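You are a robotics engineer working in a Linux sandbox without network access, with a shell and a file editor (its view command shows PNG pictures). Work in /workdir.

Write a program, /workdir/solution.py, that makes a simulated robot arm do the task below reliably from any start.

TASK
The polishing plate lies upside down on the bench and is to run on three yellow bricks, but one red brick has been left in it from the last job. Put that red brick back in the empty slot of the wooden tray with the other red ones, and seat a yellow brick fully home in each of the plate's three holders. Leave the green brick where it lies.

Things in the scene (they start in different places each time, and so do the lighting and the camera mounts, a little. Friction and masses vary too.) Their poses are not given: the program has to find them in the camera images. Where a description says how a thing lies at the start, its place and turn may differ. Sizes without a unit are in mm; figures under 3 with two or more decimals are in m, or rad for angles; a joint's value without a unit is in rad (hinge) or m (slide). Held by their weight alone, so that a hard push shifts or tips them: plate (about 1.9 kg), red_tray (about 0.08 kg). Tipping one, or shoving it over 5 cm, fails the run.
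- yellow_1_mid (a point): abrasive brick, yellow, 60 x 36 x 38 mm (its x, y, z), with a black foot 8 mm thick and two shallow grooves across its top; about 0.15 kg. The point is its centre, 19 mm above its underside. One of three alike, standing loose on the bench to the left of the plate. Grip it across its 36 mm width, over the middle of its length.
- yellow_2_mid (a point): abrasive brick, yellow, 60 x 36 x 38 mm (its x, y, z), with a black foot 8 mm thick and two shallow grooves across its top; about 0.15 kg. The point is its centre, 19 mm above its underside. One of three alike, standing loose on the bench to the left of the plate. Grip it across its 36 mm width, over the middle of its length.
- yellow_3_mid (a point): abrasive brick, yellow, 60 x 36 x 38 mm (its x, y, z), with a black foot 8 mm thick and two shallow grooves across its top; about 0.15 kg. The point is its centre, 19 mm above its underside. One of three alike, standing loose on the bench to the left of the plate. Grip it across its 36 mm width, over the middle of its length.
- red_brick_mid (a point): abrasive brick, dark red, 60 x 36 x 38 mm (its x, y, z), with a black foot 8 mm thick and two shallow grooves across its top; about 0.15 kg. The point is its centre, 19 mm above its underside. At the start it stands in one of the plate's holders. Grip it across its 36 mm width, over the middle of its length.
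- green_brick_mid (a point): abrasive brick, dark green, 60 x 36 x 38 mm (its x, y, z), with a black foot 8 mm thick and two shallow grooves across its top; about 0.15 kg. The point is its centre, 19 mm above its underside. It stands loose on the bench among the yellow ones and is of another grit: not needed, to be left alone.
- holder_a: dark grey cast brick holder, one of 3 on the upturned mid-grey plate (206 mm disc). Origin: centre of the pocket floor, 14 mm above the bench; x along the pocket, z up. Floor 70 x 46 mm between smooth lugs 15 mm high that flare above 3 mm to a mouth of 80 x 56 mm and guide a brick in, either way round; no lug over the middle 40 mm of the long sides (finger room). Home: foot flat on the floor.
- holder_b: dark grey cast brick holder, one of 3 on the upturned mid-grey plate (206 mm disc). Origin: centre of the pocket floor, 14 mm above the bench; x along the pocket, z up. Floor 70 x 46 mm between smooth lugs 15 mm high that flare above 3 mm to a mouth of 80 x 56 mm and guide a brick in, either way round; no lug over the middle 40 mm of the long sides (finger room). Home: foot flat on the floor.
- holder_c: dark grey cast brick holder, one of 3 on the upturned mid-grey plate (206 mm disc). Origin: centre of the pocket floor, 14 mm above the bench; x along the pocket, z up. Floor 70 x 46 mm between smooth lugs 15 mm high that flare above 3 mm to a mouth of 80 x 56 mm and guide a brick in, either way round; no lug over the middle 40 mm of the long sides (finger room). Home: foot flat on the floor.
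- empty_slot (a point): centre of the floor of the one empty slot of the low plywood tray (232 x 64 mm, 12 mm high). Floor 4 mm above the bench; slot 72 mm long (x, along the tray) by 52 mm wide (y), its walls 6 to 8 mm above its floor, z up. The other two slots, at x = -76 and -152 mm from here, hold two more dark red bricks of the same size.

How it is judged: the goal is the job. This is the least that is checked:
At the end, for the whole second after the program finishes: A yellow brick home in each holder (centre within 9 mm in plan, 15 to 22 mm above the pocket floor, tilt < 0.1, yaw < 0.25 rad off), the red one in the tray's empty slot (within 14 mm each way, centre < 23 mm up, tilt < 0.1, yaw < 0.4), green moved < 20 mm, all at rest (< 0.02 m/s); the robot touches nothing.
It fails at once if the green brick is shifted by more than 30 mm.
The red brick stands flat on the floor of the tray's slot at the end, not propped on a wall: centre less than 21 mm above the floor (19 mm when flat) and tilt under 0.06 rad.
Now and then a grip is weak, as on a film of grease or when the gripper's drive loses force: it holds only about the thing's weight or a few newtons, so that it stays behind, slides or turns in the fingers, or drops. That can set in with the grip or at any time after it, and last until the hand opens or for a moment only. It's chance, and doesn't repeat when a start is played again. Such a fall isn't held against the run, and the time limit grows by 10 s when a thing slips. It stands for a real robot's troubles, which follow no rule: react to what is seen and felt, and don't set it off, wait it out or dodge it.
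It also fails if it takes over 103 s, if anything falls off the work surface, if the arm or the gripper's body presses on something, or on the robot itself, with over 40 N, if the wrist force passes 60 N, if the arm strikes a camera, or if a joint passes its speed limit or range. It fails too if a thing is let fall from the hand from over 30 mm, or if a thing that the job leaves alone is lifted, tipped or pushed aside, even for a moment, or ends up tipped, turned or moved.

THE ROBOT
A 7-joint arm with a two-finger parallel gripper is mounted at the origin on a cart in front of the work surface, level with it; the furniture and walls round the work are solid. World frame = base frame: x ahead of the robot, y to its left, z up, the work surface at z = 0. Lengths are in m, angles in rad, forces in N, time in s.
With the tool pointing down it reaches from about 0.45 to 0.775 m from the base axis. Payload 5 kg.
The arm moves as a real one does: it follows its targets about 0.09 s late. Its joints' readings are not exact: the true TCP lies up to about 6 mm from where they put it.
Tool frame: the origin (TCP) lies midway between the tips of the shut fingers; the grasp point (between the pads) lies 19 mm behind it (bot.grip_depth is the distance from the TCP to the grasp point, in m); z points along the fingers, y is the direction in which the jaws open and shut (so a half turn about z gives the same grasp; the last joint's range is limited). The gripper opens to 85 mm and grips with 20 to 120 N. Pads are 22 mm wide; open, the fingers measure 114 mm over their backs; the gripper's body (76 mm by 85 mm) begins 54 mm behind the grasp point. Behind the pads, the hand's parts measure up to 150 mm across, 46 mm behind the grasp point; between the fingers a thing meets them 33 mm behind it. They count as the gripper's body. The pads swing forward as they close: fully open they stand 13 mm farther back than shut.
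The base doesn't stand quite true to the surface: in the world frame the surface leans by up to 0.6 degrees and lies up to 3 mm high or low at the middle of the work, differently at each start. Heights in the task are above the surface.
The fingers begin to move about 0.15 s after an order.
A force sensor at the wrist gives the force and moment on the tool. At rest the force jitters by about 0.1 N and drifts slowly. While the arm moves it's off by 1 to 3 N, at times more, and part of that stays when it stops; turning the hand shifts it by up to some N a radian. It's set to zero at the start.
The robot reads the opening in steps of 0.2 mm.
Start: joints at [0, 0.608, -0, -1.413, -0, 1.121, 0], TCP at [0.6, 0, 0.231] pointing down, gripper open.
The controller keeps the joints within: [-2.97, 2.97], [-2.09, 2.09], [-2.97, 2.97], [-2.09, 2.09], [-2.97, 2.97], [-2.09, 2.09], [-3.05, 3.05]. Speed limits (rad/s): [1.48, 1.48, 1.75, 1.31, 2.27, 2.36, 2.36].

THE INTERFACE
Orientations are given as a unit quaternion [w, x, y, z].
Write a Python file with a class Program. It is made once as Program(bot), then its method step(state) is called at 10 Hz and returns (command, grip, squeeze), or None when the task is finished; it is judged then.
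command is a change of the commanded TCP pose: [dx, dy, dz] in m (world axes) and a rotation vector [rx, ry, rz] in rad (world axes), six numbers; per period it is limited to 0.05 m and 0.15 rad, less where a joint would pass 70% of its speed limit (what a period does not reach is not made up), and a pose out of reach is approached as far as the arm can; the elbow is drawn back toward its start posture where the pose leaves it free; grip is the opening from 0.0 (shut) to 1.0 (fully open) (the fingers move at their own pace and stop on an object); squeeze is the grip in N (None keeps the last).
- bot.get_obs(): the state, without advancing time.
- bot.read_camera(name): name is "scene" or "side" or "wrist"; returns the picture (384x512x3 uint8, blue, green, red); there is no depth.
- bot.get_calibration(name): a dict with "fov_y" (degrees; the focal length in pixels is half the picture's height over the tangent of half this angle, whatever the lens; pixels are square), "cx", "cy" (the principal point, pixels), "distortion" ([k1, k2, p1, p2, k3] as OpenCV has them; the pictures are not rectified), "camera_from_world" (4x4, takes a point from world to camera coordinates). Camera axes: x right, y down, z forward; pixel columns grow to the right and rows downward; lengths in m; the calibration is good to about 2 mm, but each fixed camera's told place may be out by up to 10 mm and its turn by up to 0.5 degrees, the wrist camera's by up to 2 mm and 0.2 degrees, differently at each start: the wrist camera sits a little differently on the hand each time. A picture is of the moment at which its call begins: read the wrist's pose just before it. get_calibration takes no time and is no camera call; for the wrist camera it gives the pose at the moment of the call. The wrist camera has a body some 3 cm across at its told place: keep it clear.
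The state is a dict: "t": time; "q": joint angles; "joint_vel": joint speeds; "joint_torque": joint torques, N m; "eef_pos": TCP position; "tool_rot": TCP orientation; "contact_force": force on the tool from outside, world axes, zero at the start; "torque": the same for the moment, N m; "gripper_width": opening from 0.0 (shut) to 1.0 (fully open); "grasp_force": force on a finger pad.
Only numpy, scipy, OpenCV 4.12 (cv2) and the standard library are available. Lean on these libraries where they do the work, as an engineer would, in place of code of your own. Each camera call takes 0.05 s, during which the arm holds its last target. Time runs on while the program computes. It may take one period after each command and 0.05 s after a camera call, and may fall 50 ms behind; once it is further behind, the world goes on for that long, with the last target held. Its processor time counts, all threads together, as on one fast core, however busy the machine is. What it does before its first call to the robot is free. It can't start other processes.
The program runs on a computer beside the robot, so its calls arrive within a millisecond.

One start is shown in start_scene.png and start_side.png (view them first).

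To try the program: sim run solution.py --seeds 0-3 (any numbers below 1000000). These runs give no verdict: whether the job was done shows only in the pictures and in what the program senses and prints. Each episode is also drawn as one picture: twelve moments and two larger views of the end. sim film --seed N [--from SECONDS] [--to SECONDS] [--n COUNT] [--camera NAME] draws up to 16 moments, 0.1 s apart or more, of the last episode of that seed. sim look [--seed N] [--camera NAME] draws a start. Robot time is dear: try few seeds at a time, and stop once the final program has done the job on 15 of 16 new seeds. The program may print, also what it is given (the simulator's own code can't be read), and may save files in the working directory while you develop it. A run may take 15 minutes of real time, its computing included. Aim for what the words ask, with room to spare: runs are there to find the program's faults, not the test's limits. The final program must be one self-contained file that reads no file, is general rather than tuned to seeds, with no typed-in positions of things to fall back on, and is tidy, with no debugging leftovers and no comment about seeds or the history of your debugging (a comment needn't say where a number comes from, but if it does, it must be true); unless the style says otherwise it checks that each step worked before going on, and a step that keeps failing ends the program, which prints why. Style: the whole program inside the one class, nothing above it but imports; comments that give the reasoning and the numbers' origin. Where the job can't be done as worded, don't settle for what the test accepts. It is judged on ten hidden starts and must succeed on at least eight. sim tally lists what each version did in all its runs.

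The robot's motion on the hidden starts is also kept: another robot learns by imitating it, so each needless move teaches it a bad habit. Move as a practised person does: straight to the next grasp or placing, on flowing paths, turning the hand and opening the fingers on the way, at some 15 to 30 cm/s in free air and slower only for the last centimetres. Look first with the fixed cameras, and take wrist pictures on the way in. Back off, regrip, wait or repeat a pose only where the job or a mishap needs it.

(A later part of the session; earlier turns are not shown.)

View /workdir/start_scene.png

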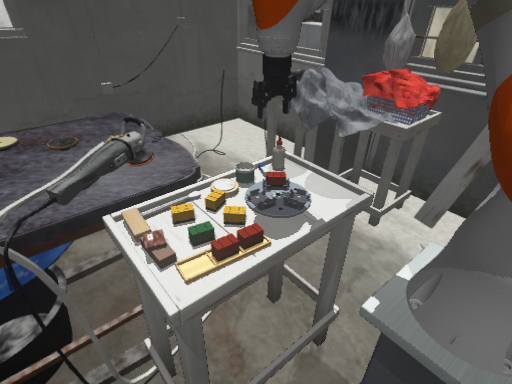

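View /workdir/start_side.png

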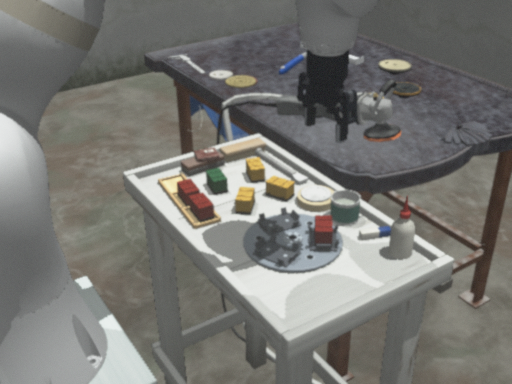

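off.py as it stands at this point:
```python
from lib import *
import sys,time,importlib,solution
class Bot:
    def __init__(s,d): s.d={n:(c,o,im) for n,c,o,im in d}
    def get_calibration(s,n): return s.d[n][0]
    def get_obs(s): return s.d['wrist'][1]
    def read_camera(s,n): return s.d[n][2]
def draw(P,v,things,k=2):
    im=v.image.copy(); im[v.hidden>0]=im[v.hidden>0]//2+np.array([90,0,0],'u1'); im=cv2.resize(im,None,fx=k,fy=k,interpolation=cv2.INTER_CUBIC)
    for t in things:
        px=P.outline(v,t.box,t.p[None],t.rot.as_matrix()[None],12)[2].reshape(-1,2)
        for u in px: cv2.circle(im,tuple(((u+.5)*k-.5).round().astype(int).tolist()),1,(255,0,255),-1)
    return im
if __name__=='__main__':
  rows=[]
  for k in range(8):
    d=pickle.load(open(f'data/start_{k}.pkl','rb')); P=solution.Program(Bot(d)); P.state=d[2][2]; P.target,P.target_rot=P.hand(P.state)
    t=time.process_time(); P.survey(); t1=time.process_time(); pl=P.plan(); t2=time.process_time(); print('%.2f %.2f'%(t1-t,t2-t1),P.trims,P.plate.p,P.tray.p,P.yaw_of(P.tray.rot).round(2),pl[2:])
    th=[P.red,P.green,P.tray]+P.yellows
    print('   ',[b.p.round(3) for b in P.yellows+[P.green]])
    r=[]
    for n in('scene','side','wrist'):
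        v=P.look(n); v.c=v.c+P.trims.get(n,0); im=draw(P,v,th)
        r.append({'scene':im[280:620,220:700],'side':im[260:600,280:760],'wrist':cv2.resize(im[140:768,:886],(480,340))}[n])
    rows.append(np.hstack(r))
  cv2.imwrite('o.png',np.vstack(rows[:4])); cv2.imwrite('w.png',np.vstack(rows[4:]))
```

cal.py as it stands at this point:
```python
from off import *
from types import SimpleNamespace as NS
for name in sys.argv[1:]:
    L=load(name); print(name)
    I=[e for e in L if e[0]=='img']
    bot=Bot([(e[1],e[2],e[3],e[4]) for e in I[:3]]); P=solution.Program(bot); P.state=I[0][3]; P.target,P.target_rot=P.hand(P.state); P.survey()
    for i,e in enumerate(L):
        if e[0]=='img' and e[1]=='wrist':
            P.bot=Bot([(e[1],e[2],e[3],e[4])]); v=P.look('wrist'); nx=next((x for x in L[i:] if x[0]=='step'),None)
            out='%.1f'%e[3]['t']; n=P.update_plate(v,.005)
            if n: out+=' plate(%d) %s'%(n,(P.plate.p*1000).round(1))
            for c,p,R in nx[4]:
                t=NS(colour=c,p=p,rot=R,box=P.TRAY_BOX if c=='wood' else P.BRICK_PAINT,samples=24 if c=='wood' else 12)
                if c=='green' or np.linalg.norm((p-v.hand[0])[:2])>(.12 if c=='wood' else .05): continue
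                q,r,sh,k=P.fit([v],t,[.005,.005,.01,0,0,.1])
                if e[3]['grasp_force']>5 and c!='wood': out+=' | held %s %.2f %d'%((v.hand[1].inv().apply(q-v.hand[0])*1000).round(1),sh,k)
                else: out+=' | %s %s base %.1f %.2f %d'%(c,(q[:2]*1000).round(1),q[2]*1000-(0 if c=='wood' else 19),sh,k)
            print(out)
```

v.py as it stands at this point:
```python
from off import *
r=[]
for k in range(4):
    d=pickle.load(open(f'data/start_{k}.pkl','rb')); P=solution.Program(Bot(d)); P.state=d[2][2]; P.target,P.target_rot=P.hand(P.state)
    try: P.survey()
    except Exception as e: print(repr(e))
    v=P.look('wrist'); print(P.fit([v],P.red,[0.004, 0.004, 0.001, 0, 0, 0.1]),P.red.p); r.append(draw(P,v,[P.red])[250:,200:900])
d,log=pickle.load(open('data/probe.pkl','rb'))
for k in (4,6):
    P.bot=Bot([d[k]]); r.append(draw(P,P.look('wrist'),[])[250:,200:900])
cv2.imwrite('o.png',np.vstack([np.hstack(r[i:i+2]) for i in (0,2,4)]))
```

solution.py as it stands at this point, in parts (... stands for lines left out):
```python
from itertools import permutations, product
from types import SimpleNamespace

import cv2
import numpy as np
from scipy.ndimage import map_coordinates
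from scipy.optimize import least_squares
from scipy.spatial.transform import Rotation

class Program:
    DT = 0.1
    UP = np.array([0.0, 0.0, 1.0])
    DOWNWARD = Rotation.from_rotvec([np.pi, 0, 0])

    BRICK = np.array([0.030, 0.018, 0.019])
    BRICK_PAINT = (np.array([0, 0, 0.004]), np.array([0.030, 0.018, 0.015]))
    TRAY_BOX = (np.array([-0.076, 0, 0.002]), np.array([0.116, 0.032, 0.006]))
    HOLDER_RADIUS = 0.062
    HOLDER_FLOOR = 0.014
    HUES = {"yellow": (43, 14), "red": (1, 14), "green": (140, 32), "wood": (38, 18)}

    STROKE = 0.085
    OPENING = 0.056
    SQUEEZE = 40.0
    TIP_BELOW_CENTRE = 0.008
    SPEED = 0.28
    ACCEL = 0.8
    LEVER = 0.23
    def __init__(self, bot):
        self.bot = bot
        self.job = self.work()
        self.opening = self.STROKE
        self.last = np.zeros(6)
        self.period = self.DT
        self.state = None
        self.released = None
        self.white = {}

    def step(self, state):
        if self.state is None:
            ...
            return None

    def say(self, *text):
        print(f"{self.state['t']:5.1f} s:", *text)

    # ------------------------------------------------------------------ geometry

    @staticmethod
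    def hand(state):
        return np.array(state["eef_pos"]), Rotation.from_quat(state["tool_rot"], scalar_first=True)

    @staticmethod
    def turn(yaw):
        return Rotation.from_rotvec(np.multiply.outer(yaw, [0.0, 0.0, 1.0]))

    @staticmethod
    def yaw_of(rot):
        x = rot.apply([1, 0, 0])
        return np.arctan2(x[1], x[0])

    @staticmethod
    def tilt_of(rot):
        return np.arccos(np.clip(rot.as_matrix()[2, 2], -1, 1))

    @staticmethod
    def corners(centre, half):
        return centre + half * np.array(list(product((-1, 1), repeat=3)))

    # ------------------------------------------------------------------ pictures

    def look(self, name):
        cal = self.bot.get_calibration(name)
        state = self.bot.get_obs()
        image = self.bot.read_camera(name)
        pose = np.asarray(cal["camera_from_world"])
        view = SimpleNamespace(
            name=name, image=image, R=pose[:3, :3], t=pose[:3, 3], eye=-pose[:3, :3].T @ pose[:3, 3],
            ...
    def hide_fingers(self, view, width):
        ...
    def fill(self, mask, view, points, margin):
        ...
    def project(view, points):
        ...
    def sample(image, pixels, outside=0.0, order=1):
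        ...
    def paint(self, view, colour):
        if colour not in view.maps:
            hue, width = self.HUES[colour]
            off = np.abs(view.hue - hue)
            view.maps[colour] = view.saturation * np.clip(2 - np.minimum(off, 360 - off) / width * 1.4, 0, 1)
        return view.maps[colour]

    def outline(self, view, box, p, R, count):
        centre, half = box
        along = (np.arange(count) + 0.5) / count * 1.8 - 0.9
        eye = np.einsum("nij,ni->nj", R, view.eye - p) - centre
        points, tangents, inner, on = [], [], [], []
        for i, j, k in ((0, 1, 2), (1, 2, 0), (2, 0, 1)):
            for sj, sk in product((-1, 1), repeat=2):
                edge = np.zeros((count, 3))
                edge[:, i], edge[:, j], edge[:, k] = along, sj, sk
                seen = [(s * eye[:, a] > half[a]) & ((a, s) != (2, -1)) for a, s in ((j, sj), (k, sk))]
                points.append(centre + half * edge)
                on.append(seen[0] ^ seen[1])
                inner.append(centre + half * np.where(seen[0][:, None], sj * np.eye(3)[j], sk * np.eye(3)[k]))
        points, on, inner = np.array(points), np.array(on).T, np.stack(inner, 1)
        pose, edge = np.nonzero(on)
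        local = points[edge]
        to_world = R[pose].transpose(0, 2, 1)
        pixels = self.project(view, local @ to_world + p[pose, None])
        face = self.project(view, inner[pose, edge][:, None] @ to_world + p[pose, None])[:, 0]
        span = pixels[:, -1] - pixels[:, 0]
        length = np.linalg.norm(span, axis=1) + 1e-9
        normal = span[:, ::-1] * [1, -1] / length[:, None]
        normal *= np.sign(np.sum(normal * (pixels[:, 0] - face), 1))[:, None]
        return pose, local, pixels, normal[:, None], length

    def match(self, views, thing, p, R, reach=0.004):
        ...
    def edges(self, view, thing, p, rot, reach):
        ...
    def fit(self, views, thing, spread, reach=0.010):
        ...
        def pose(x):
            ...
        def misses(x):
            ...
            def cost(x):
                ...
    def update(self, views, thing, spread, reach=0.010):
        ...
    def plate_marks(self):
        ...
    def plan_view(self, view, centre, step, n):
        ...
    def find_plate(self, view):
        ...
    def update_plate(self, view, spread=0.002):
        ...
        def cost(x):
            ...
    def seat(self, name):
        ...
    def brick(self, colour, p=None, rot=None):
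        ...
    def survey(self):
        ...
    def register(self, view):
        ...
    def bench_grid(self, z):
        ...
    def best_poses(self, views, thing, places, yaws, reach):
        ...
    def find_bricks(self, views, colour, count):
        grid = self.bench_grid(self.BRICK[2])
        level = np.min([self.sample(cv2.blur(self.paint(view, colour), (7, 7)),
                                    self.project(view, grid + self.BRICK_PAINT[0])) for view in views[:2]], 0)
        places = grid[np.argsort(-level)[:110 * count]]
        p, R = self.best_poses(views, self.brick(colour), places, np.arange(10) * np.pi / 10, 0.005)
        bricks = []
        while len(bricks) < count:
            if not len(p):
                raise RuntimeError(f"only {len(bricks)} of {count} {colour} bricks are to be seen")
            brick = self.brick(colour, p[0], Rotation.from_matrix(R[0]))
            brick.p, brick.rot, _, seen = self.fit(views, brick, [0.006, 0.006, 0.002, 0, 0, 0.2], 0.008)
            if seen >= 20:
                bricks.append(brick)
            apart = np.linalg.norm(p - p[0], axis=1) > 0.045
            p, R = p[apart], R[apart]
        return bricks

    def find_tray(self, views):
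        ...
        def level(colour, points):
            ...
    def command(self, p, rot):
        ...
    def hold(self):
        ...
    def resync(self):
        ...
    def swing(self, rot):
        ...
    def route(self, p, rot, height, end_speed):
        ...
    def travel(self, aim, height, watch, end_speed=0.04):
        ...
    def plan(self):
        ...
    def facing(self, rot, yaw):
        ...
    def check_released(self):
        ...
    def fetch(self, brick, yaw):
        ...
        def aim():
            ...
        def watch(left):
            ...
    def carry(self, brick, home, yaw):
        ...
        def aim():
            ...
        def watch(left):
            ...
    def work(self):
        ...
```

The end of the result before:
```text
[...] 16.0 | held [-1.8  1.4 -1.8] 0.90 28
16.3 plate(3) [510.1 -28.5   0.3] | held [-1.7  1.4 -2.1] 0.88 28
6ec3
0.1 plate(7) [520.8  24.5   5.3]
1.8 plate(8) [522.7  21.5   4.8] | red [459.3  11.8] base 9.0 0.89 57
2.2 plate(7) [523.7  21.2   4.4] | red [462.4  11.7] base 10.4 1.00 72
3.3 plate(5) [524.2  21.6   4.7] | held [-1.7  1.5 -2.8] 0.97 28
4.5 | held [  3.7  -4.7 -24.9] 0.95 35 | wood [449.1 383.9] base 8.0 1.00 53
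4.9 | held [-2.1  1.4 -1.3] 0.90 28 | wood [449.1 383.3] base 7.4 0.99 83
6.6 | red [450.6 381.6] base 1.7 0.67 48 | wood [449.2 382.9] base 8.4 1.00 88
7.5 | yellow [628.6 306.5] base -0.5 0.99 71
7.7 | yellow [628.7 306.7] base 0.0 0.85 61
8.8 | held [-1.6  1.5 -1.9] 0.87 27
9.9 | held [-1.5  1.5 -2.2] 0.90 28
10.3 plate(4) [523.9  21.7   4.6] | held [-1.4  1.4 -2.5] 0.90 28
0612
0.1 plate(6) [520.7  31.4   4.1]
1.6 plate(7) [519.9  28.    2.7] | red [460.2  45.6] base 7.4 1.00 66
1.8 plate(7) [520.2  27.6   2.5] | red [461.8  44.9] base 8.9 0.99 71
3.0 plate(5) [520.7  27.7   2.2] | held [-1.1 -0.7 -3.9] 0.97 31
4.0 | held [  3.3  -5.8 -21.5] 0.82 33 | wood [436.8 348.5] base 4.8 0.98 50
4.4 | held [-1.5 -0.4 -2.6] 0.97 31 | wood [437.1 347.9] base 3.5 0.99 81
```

```bash
cd /workdir; cat > v.py <<'E'
from off import *
from types import SimpleNamespace as NS
from scipy.optimize import least_squares
from scipy.spatial.transform import Rotation as Ro
L=load('27b1'); I=[e for e in L if e[0]=='img']
r=[cv2.resize(I[k][4][y:y+170,x:x+170],None,fx=4,fy=4,interpolation=cv2.INTER_CUBIC) for k,x,y in((4,220,130),(5,220,160),(13,70,50),(10,220,130),(11,50,150),(17,130,120))]
cv2.imwrite('o.png',(255*(np.vstack([np.hstack(r[:3]),np.hstack(r[3:])])/255.)**.6).astype('u1'))
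d,log=pickle.load(open('data/probe.pkl','rb'))
s=pickle.load(open('data/start_2.pkl','rb')); P=solution.Program(Bot(s)); P.state=s[2][2]; P.target,P.target_rot=P.hand(P.state); P.survey()
V=[]
for x in d: P.bot=Bot([x]); V.append(P.look('wrist'))
for t,vs in ((P.red,V[:8]),(P.green,[V[i] for i in(0,1,2,7,8)]),(P.yellows[0],[V[i] for i in(0,1,2,3,5,8)])):
  x=np.r_[t.p,P.yaw_of(t.rot),.03,.018,.015]; t.samples=16
  for it in range(4):
    t.box=(np.array([0,0,.019-x[6]]),x[4:7].copy()); t.p=x[:3]; t.rot=P.turn(x[3])
    F=[P.edges(v,t,t.p,t.rot,.004) for v in vs]
    def res(y): return np.concatenate([np.sum((P.project(v,P.turn(y[3]).apply((l-t.box[0])/t.box[1]*y[4:7]+[0,0,.019-y[6]])+y[:3])-px)*n,1) for v,(l,px,n,_) in zip(vs,F)])
    o=least_squares(res,x,loss='cauchy',f_scale=.7,x_scale=.001); x=o.x
  print(t.colour,x*1000,np.median(abs(o.fun)),P.plate.p)
E
python3 v.py
```

View /workdir/o.png

```text
red [ 555.5369   -1.0126   37.5304 2056.632    28.4939   16.5904   17.6306] 0.2800964419834484 [ 0.5012 -0.0304  0.0002]
green [ 637.6788  199.3368   21.7704 1676.4994   28.5437   16.3224   15.8995] 0.22415407781993474 [ 0.5012 -0.0304  0.0002]
yellow [ 544.0714  192.8444   21.5704 1105.9875   28.3777   16.2333   16.6619] 0.3262119461964714 [ 0.5012 -0.0304  0.0002]
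```

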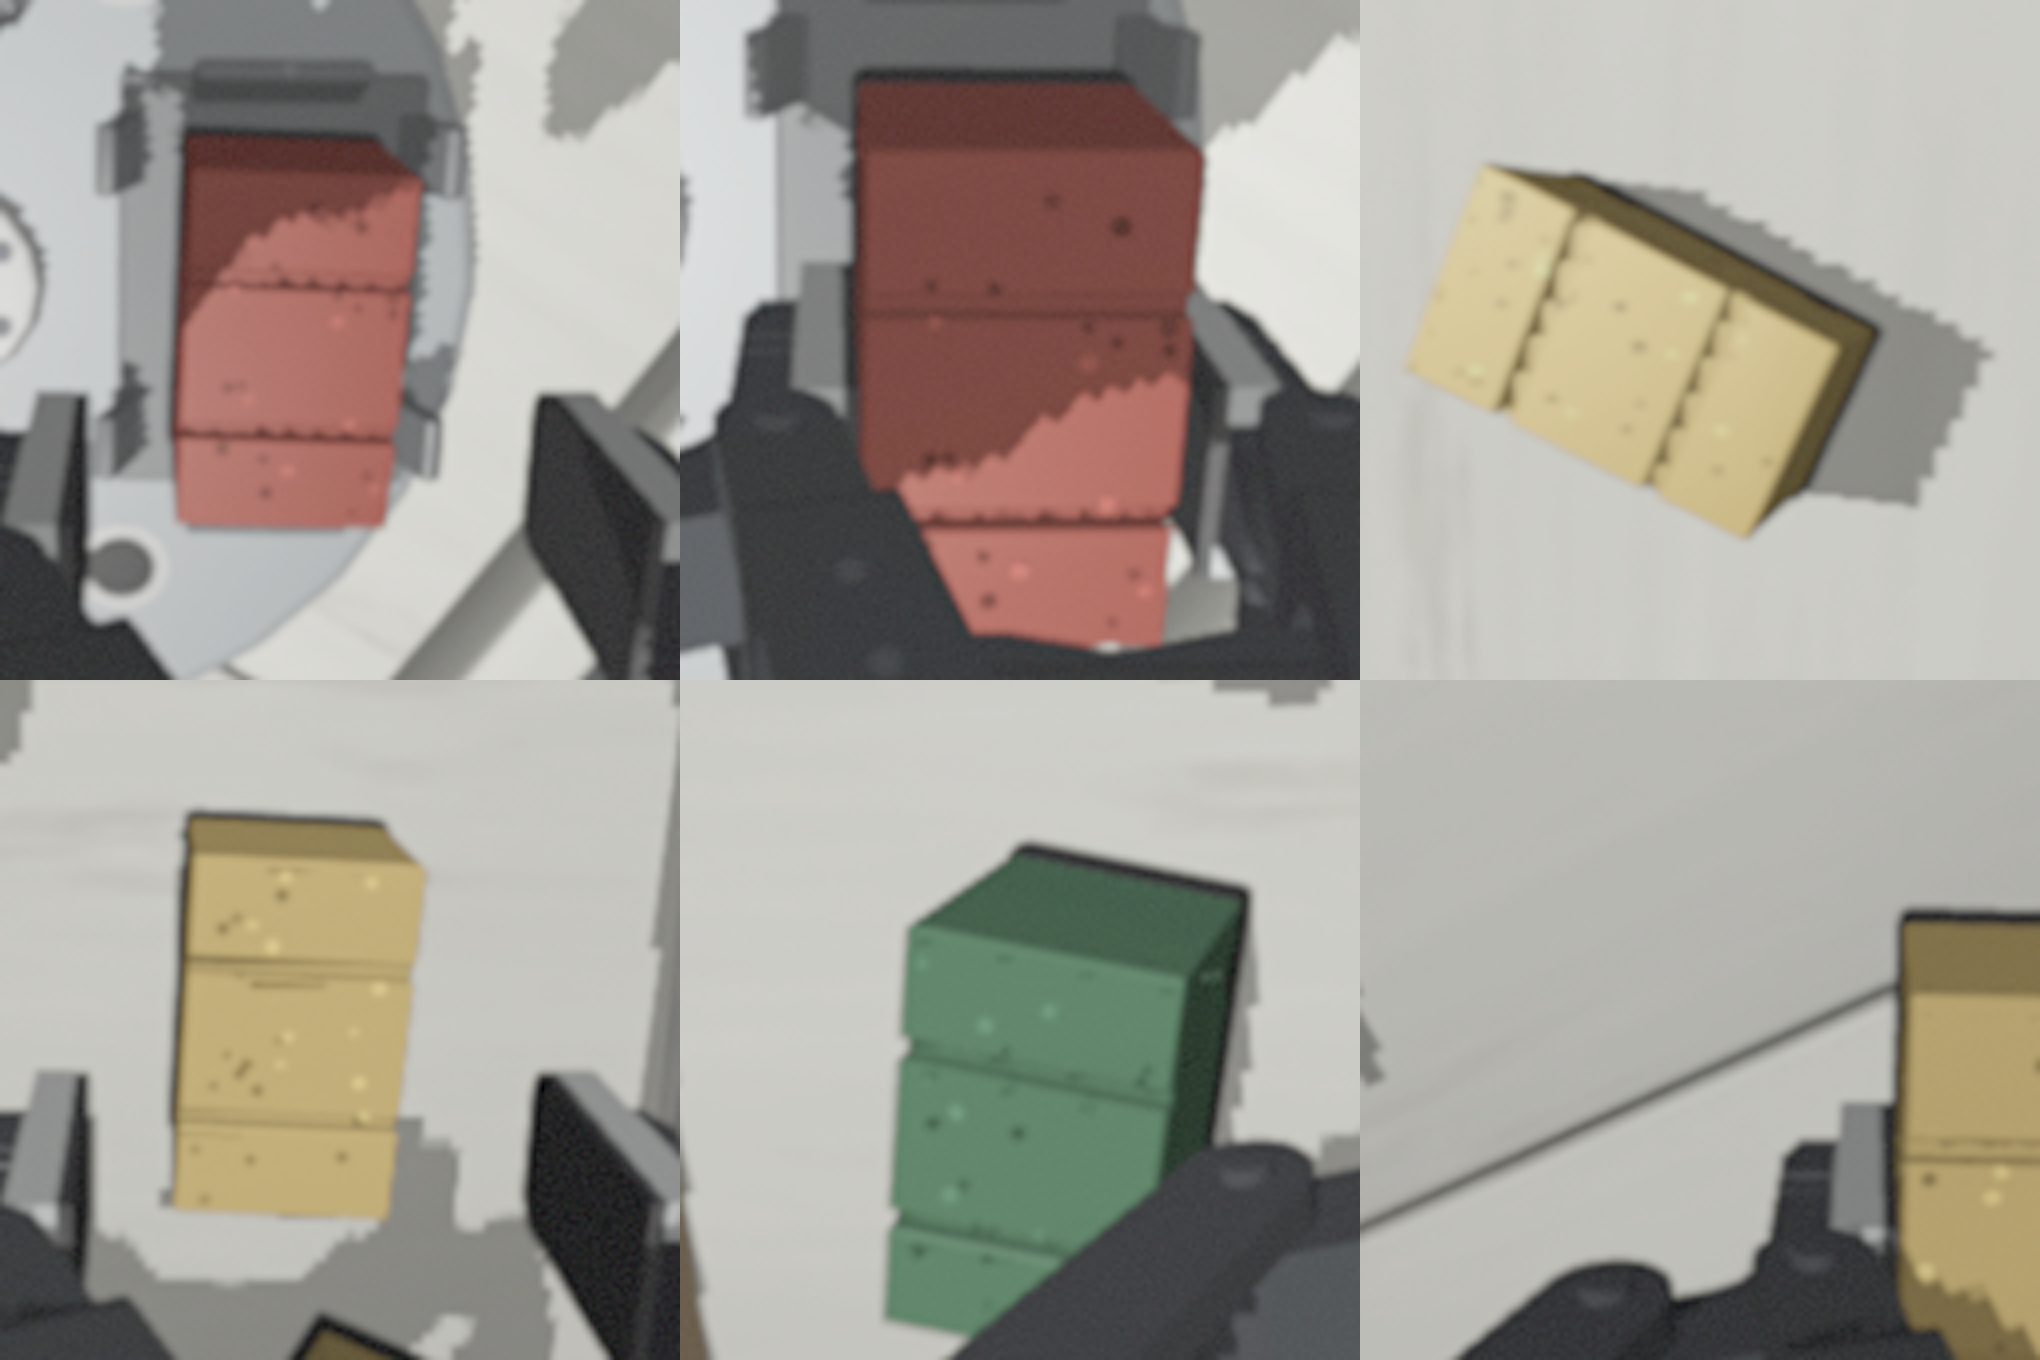

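```bash
cd /workdir; python3 - <<'E'
s=open('solution.py').read()
a=s.index("    def outline("); b=s.index("        to_world = R[pose]")
s=s[:a]+'''    @staticmethod
    def solid(centre, foot, top, half_height):
        signs = np.array(list(product((-1, 1), repeat=3)))
        corners = centre + signs * np.where(signs[:, 2:] > 0, [*top, half_height], [*foot, half_height])
        faces = [np.flatnonzero(signs[:, axis] == side) for axis in range(3) for side in (-1, 1)]
        middles = np.array([corners[f].mean(0) for f in faces])
        normals = np.array([np.cross(*(corners[f[1:3]] - corners[f[0]])) for f in faces])
        normals *= np.sign(np.sum(normals * (middles - centre), 1))[:, None]
        normals[4] = 0
        pairs = np.array([(i, j) for i, j in combinations(range(6), 2) if i // 2 != j // 2])
        ends = np.array([corners[np.intersect1d(faces[i], faces[j])] for i, j in pairs])
        return SimpleNamespace(corners=corners, middles=middles, normals=normals, pairs=pairs, ends=ends)

    def outline(self, view, shape, p, R, count):
        eye = np.einsum("nij,ni->nj", R, view.eye - p)
        facing = (eye @ shape.normals.T > np.sum(shape.middles * shape.normals, 1))[:, shape.pairs]
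        pose, edge = np.nonzero(facing[..., 0] ^ facing[..., 1])
        along = 0.05 + 0.9 * (np.arange(count)[:, None] + 0.5) / count
        local = shape.ends[edge, :1] * (1 - along) + shape.ends[edge, 1:] * along
        inner = shape.middles[shape.pairs[edge, facing[pose, edge, 1].astype(int)]]
'''+s[b:]
s=s.replace("inner[pose, edge][:, None]","inner[:, None]").replace("import permutations","import combinations, permutations")
s=s.replace('''    BRICK_PAINT = (np.array([0, 0, 0.004]), np.array([0.030, 0.018, 0.015]))
    TRAY_BOX = (np.array([-0.076, 0, 0.002]), np.array([0.116, 0.032, 0.006]))
''','').replace("        self.white = {}\n","""        self.white = {}
        self.BRICK_PAINT = self.solid([0, 0, 0.004], (0.0295, 0.0175), (0.0285, 0.0165), 0.015)
        self.TRAY_BOX = self.solid([-0.076, 0, 0.002], (0.116, 0.032), (0.116, 0.032), 0.006)
""").replace("grid + self.BRICK_PAINT[0]","grid + 0.004 * self.UP")
open('solution.py','w').write(s)
E
cat > v.py <<'E'
from off import *
from scipy.optimize import least_squares
d,log=pickle.load(open('data/probe.pkl','rb'))
s=pickle.load(open('data/start_2.pkl','rb')); P=solution.Program(Bot(s)); P.state=s[2][2]; P.target,P.target_rot=P.hand(P.state); P.survey()
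V=[]
for x in d: P.bot=Bot([x]); V.append(P.look('wrist')); print(P.update_plate(V[-1],.005),P.plate.p)
for t,vs in ((P.red,V[:8]),(P.green,[V[i] for i in(0,1,2,7,8)]),(P.yellows[0],[V[i] for i in(0,1,2,3,5,8)])):
  x=np.r_[t.p,P.yaw_of(t.rot),.0295,.0175,.0285,.0165]; t.samples=16
  for it in range(4):
    t.box=P.solid([0,0,.004],x[4:6],x[6:8],.015); t.p=x[:3]; t.rot=P.turn(x[3])
    F=[P.edges(v,t,t.p,t.rot,.004) for v in vs]
    def sc(l,y):
        u=(l[:,2:]+.011)/.03; return np.c_[y[4:6]*(1-u)+y[6:8]*u,1+0*u]
    def res(y): return np.concatenate([np.sum((P.project(v,P.turn(y[3]).apply(l/sc(l,x)*sc(l,y))+y[:3])-px)*n,1) for v,(l,px,n,_) in zip(vs,F)])
    o=least_squares(res,x,loss='cauchy',f_scale=.7,x_scale=.001); x=o.x
  print(t.colour,x*1000,np.median(abs(o.fun)),P.plate.p)
E
python3 v.py; python3 cal.py 27b1 6ec3 0612
```

```text
8 [ 0.5012 -0.0303  0.0002]
5 [ 0.5013 -0.0306 -0.0002]
6 [ 0.5018 -0.0311 -0.0003]
3 [ 0.5019 -0.0316  0.0003]
7 [ 0.5025 -0.0321  0.0003]
5 [ 0.5018 -0.0308 -0.0003]
8 [ 0.5022 -0.0296 -0.0003]
5 [ 0.5014 -0.0302  0.    ]
0 [ 0.5014 -0.0302  0.    ]
red [ 555.2698   -1.2286   36.1317 2052.0669   27.5519   17.6055   28.7965   16.5487] 0.27040487594369633 [ 0.5014 -0.0302  0.    ]
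green [ 637.5969  199.1752   21.5901 1674.3698   28.9492   16.2692   28.6033   16.4811] 0.20951839876118786 [ 0.5014 -0.0302  0.    ]
yellow [ 544.2719  192.5926   20.8798 1121.3783   29.0085   16.4815   28.4358   16.6528] 0.4453654412140363 [ 0.5014 -0.0302  0.    ]
27b1
0.1 plate(8) [507.9 -25.9   1. ]
1.5 plate(7) [508.5 -24.7   0.6] | red [455.6 -57.9] base 12.8 0.97 70
1.8 plate(6) [509.1 -24.3   0.2] | red [456.2 -57.9] base 12.5 0.97 70
2.9 plate(4) [509.6 -24.3   1.3] | held [  1.    0.8 -10.4] 1.00 29
4.9 | held [ 0.2  1.4 -7.1] 0.83 24 | wood [441.8 390.4] base 4.3 0.98 48
5.3 | held [ 0.4  1.1 -7.8] 0.86 25 | wood [443.4 389. ] base 3.3 1.00 79
7.0 | red [444.8 390.1] base 8.1 0.85 61 | wood [446.2 388.8] base 5.3 1.00 88
7.8 | yellow [627.5 321.4] base 2.5 0.92 66
8.1 | yellow [627.2 322. ] base 2.5 0.93 67
9.1 | held [ 0.8  1.  -9.4] 0.97 28
10.3 | held [ 12.1 -15.5  65.2] 0.57 39 | held [  0.9   1.2 -10.4] 0.75 21
10.7 plate(5) [507.6 -26.8  -0.6] | held [  1.5   0.7 -12.7] 1.00 28
12.6 plate(6) [508.2 -26.3   1.1] | yellow [506.7  34.5] base 16.1 0.94 68
13.6 | yellow [639.  217.4] base 3.9 1.00 72
14.0 | yellow [639.2 217. ] base 2.3 0.97 70
15.0 | held [ 0.3  1.2 -8.4] 0.90 27
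16.0 | held [ 0.5  1.1 -9.2] 0.90 26
16.3 plate(3) [510.1 -28.5   0.3] | held [ 0.6  1.  -9.5] 0.90 26
6ec3
0.1 plate(7) [520.8  24.5   5.3]
1.8 plate(8) [522.7  21.5   4.8] | red [460.1  13.8] base 17.6 0.92 60
2.2 plate(7) [523.7  21.2   4.4] | red [461.6  14.3] base 18.6 0.96 69
3.3 plate(5) [524.2  21.6   4.7] | held [ 0.5  1.1 -9.6] 0.96 27
4.5 | held [  6.   -5.1 -32.6] 0.81 29 | wood [449.1 383.9] base 8.0 1.00 53
4.9 | held [ 0.2  1.1 -8.7] 0.86 24 | wood [449.1 383.3] base 7.4 0.99 83
6.6 | red [450.3 384. ] base 10.6 0.72 52 | wood [449.2 382.9] base 8.4 1.00 88
7.5 | yellow [627.2 309. ] base 7.3 0.99 71
7.7 | yellow [627.8 309.3] base 7.5 0.96 69
8.8 | held [ 0.7  1.3 -9.1] 0.93 27
9.9 | held [ 0.8  1.2 -9.5] 0.90 26
10.3 plate(4) [523.9  21.7   4.6] | held [ 0.8  1.1 -9.7] 0.90 26
0612
0.1 plate(6) [520.7  31.4   4.1]
1.6 plate(7) [519.9  28.    2.7] | red [461.6  47.8] base 16.5 1.00 67
1.8 plate(7) [520.2  27.6   2.5] | red [462.2  47.3] base 16.5 0.97 70
3.0 plate(5) [520.7  27.7   2.2] | held [  1.1  -1.1 -11. ] 0.94 29
4.0 | held [  3.1  -3.7 -18.9] 0.72 21 | wood [436.8 348.5] base 4.8 0.98 50
4.4 | held [  0.9  -0.9 -10.3] 0.90 28 | wood [437.1 347.9] base 3.5 0.99 81
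```

```bash
cd /workdir; sed -i 's/(0.0295, 0.0175), (0.0285, 0.0165)/(0.0286, 0.0165), (0.0286, 0.0165)/' solution.py; python3 cal.py 27b1 6ec3 0612 | grep -v '^0.1'
cat > v.py <<'E'
from off import *
from types import SimpleNamespace as NS
from scipy.optimize import least_squares
r=[]
for name,zf,ts in (('27b1',.0085,(4,8.5)),('6ec3',.012,(4,8)),('0612',.008,(3.5,5))):
    L=load(name); I=[e for e in L if e[0]=='img']
    P=solution.Program(Bot([(e[1],e[2],e[3],e[4]) for e in I[:3]])); P.state=I[0][3]; P.target,P.target_rot=P.hand(P.state); P.survey()
    for e in I:
      if ts[0]<e[3]['t']<ts[1]:
        P.bot=Bot([(e[1],e[2],e[3],e[4])]); v=P.look('wrist'); t=P.tray; t.samples=40
        out=[]
        for hw,top in((.032,.008),(.032,.006),(.0315,.006),(.031,.008),(.0313,.007)):
            t.box=P.solid([-.076,0,(top-.004)/2],(hw+.084,hw),(hw+.084,hw),(top+.004)/2)
            for _ in range(2): t.p,t.rot,sh,k=P.fit([v],t,[.005,.005,.01,0,0,.1])
            out.append('%.1f (%.2f)'%((t.p[2]-zf)*1000,sh))
        print(name,round(e[3]['t'],1),k,out)
        if len(r)<2 and k>60: r.append(cv2.resize(e[4][20:260,130:370],None,fx=4,fy=4,interpolation=cv2.INTER_CUBIC))
cv2.imwrite('o.png',np.hstack(r))
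E
python3 v.py
```

View /workdir/o.png

```text
27b1
1.5 plate(7) [508.5 -24.7   0.6] | red [457.2 -58.5] base 15.7 0.96 69
1.8 plate(6) [509.1 -24.3   0.2] | red [457.6 -58.7] base 15.0 1.00 72
2.9 plate(4) [509.6 -24.3   1.3] | held [  2.7  -0.2 -13.4] 1.00 29
4.9 | held [ 1.7  0.4 -9.7] 0.93 28 | wood [441.8 390.4] base 4.3 0.98 48
5.3 | held [  2.    0.1 -10.7] 0.93 28 | wood [443.4 389. ] base 3.3 1.00 79
7.0 | red [444.5 391.4] base 9.9 0.92 66 | wood [446.2 388.8] base 5.3 1.00 88
7.8 | yellow [626.5 322.9] base 5.3 0.94 68
8.1 | yellow [626.6 323.4] base 4.9 1.00 72
9.1 | held [  2.5   0.  -12.5] 0.97 28
10.3 | held [ 13.7 -15.2  60.7] 0.59 40 | held [ 1.6  1.1 -9.7] 0.86 24
10.7 plate(5) [507.6 -26.8  -0.6] | held [  3.1  -0.2 -15.8] 1.00 28
12.6 plate(6) [508.2 -26.3   1.1] | yellow [508.1  35.2] base 18.3 0.99 71
13.6 | yellow [638.9 218.6] base 6.8 1.00 72
14.0 | yellow [639.1 218.6] base 4.8 1.00 72
15.0 | held [  1.9   0.2 -11.3] 0.97 28
16.0 | held [  2.1   0.1 -12.1] 0.97 28
16.3 plate(3) [510.1 -28.5   0.3] | held [  2.3  -0.1 -12.7] 0.97 28
6ec3
1.8 plate(8) [522.7  21.5   4.8] | red [460.8  15.1] base 20.3 0.94 61
2.2 plate(7) [523.7  21.2   4.4] | red [461.1  15.4] base 20.6 1.00 72
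3.3 plate(5) [524.2  21.6   4.7] | held [  2.2   0.1 -12.9] 1.00 29
4.5 | held [  7.2  -5.2 -33.5] 0.86 32 | wood [449.1 383.9] base 8.0 1.00 53
4.9 | held [  1.9   0.1 -11.7] 0.97 28 | wood [449.1 383.3] base 7.4 0.99 83
6.6 | red [449.6 385.5] base 13.9 0.83 60 | wood [449.2 382.9] base 8.4 1.00 88
7.5 | yellow [626.1 310.4] base 10.0 0.99 71
7.7 | yellow [626.9 310.5] base 9.8 1.00 72
8.8 | held [  2.2   0.3 -11.8] 0.97 28
9.9 | held [  2.4   0.2 -12.5] 0.97 28
10.3 plate(4) [523.9  21.7   4.6] | held [  2.4   0.1 -12.7] 0.97 28
1.6 plate(7) [519.9  28.    2.7] | red [462.5  49. ] base 19.4 1.00 67
1.8 plate(7) [520.2  27.6   2.5] | red [462.2  48.8] base 19.0 0.99 71
3.0 plate(5) [520.7  27.7   2.2] | held [  2.8  -2.1 -14.3] 1.00 31
4.0 | held [  6.7  -6.  -29.8] 0.76 28 | wood [436.8 348.5] base 4.8 0.98 50
4.4 | held [  2.5  -1.9 -13.4] 1.00 31 | wood [437.1 347.9] base 3.5 0.99 81
27b1 4.9 80 ['-4.4 (1.00)', '-2.4 (1.00)', '0.9 (1.00)', '2.2 (1.00)', '1.3 (1.00)']
27b1 5.3 133 ['-5.4 (1.00)', '-4.1 (1.00)', '-0.9 (1.00)', '1.0 (1.00)', '-0.2 (1.00)']
27b1 7.0 147 ['-3.2 (1.00)', '-1.5 (1.00)', '1.5 (1.00)', '2.7 (1.00)', '1.8 (1.00)']
27b1 7.8 108 ['-10.0 (0.95)', '-6.6 (0.95)', '-4.1 (0.93)', '-4.5 (0.94)', '-4.4 (0.94)']
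27b1 8.1 98 ['-4.1 (1.00)', '-3.7 (1.00)', '-3.8 (1.00)', '-4.9 (1.00)', '-4.7 (1.00)']
6ec3 4.5 88 ['-4.2 (0.99)', '-2.2 (0.99)', '1.1 (1.00)', '2.4 (1.00)', '1.4 (1.00)']
6ec3 4.9 137 ['-5.0 (0.99)', '-3.4 (0.99)', '-0.3 (0.99)', '1.6 (0.98)', '0.5 (0.98)']
6ec3 6.6 146 ['-3.8 (1.00)', '-2.2 (1.00)', '0.8 (1.00)', '2.1 (1.00)', '1.1 (1.00)']
6ec3 7.5 119 ['-5.5 (1.00)', '-0.8 (0.99)', '2.4 (1.00)', '1.2 (1.00)', '1.5 (1.00)']
6ec3 7.7 72 ['1.4 (0.81)', '2.4 (0.77)', '3.0 (0.78)', '2.3 (0.81)', '3.0 (0.79)']
0612 4.0 82 ['-3.6 (0.99)', '-1.6 (0.99)', '1.8 (0.96)', '3.1 (0.96)', '2.1 (0.96)']
0612 4.4 136 ['-4.9 (0.99)', '-3.4 (0.99)', '-0.5 (0.99)', '1.2 (0.99)', '0.1 (0.99)']
```

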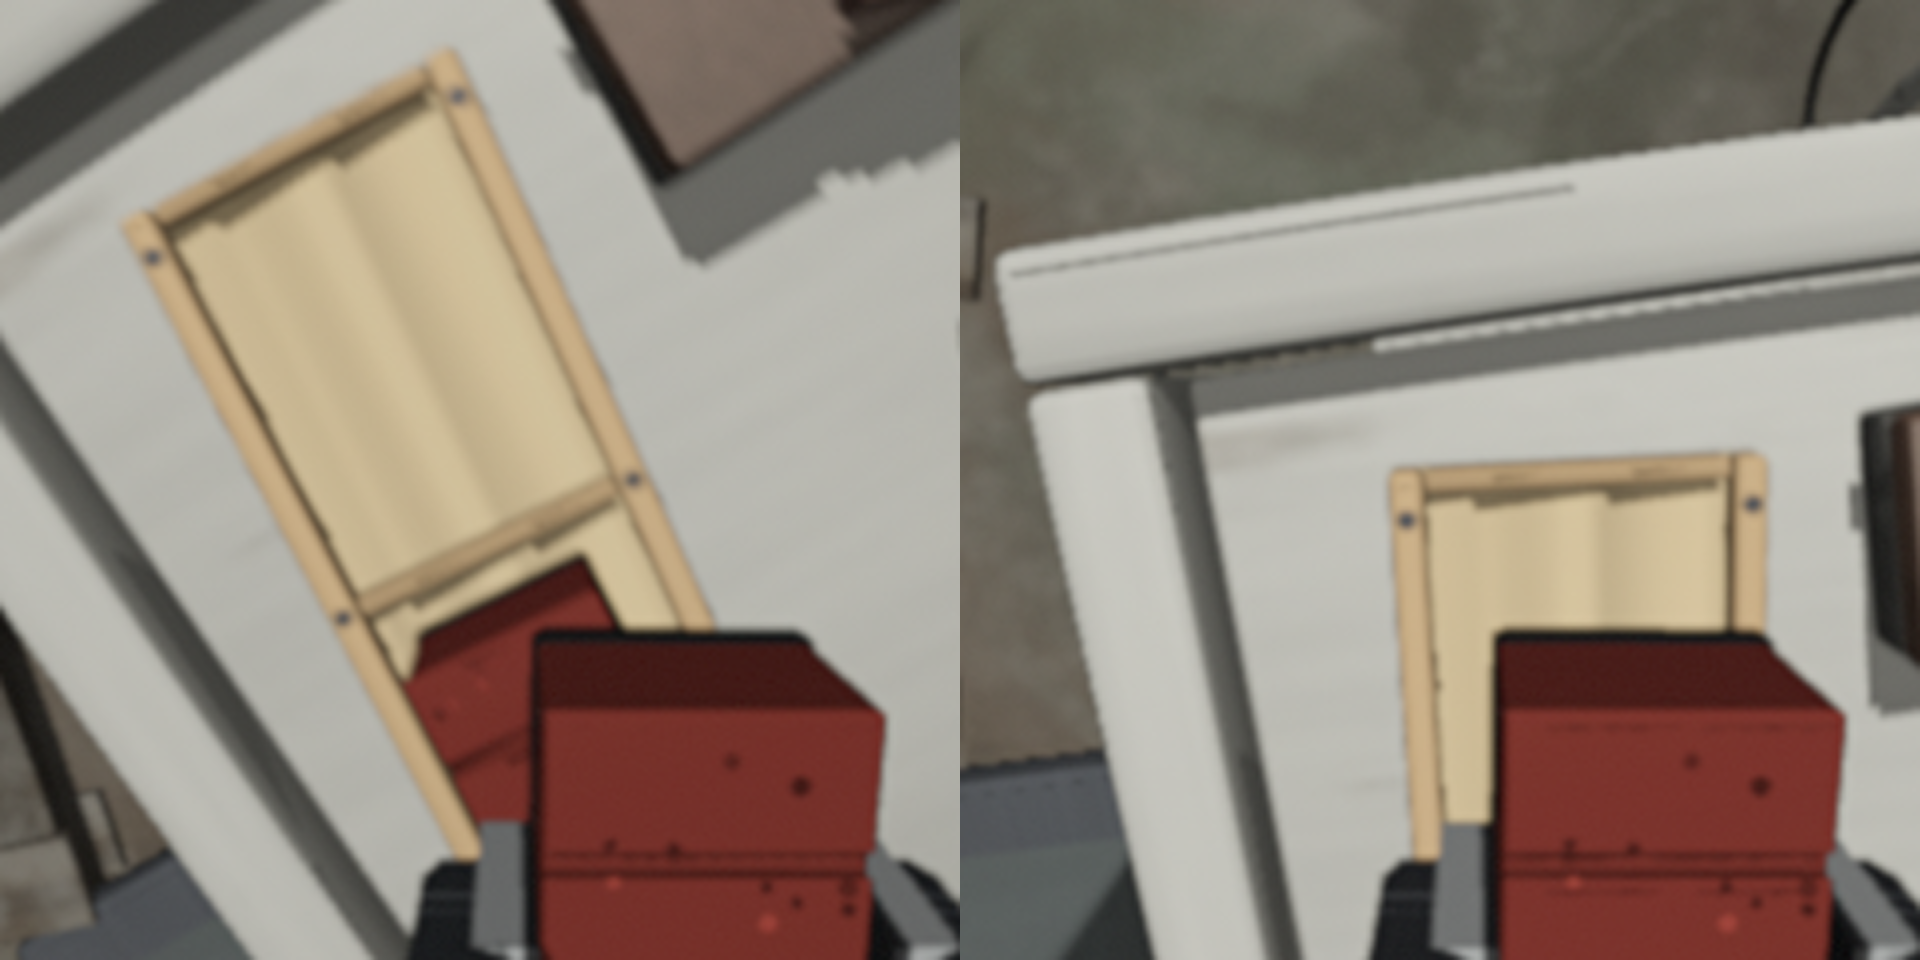

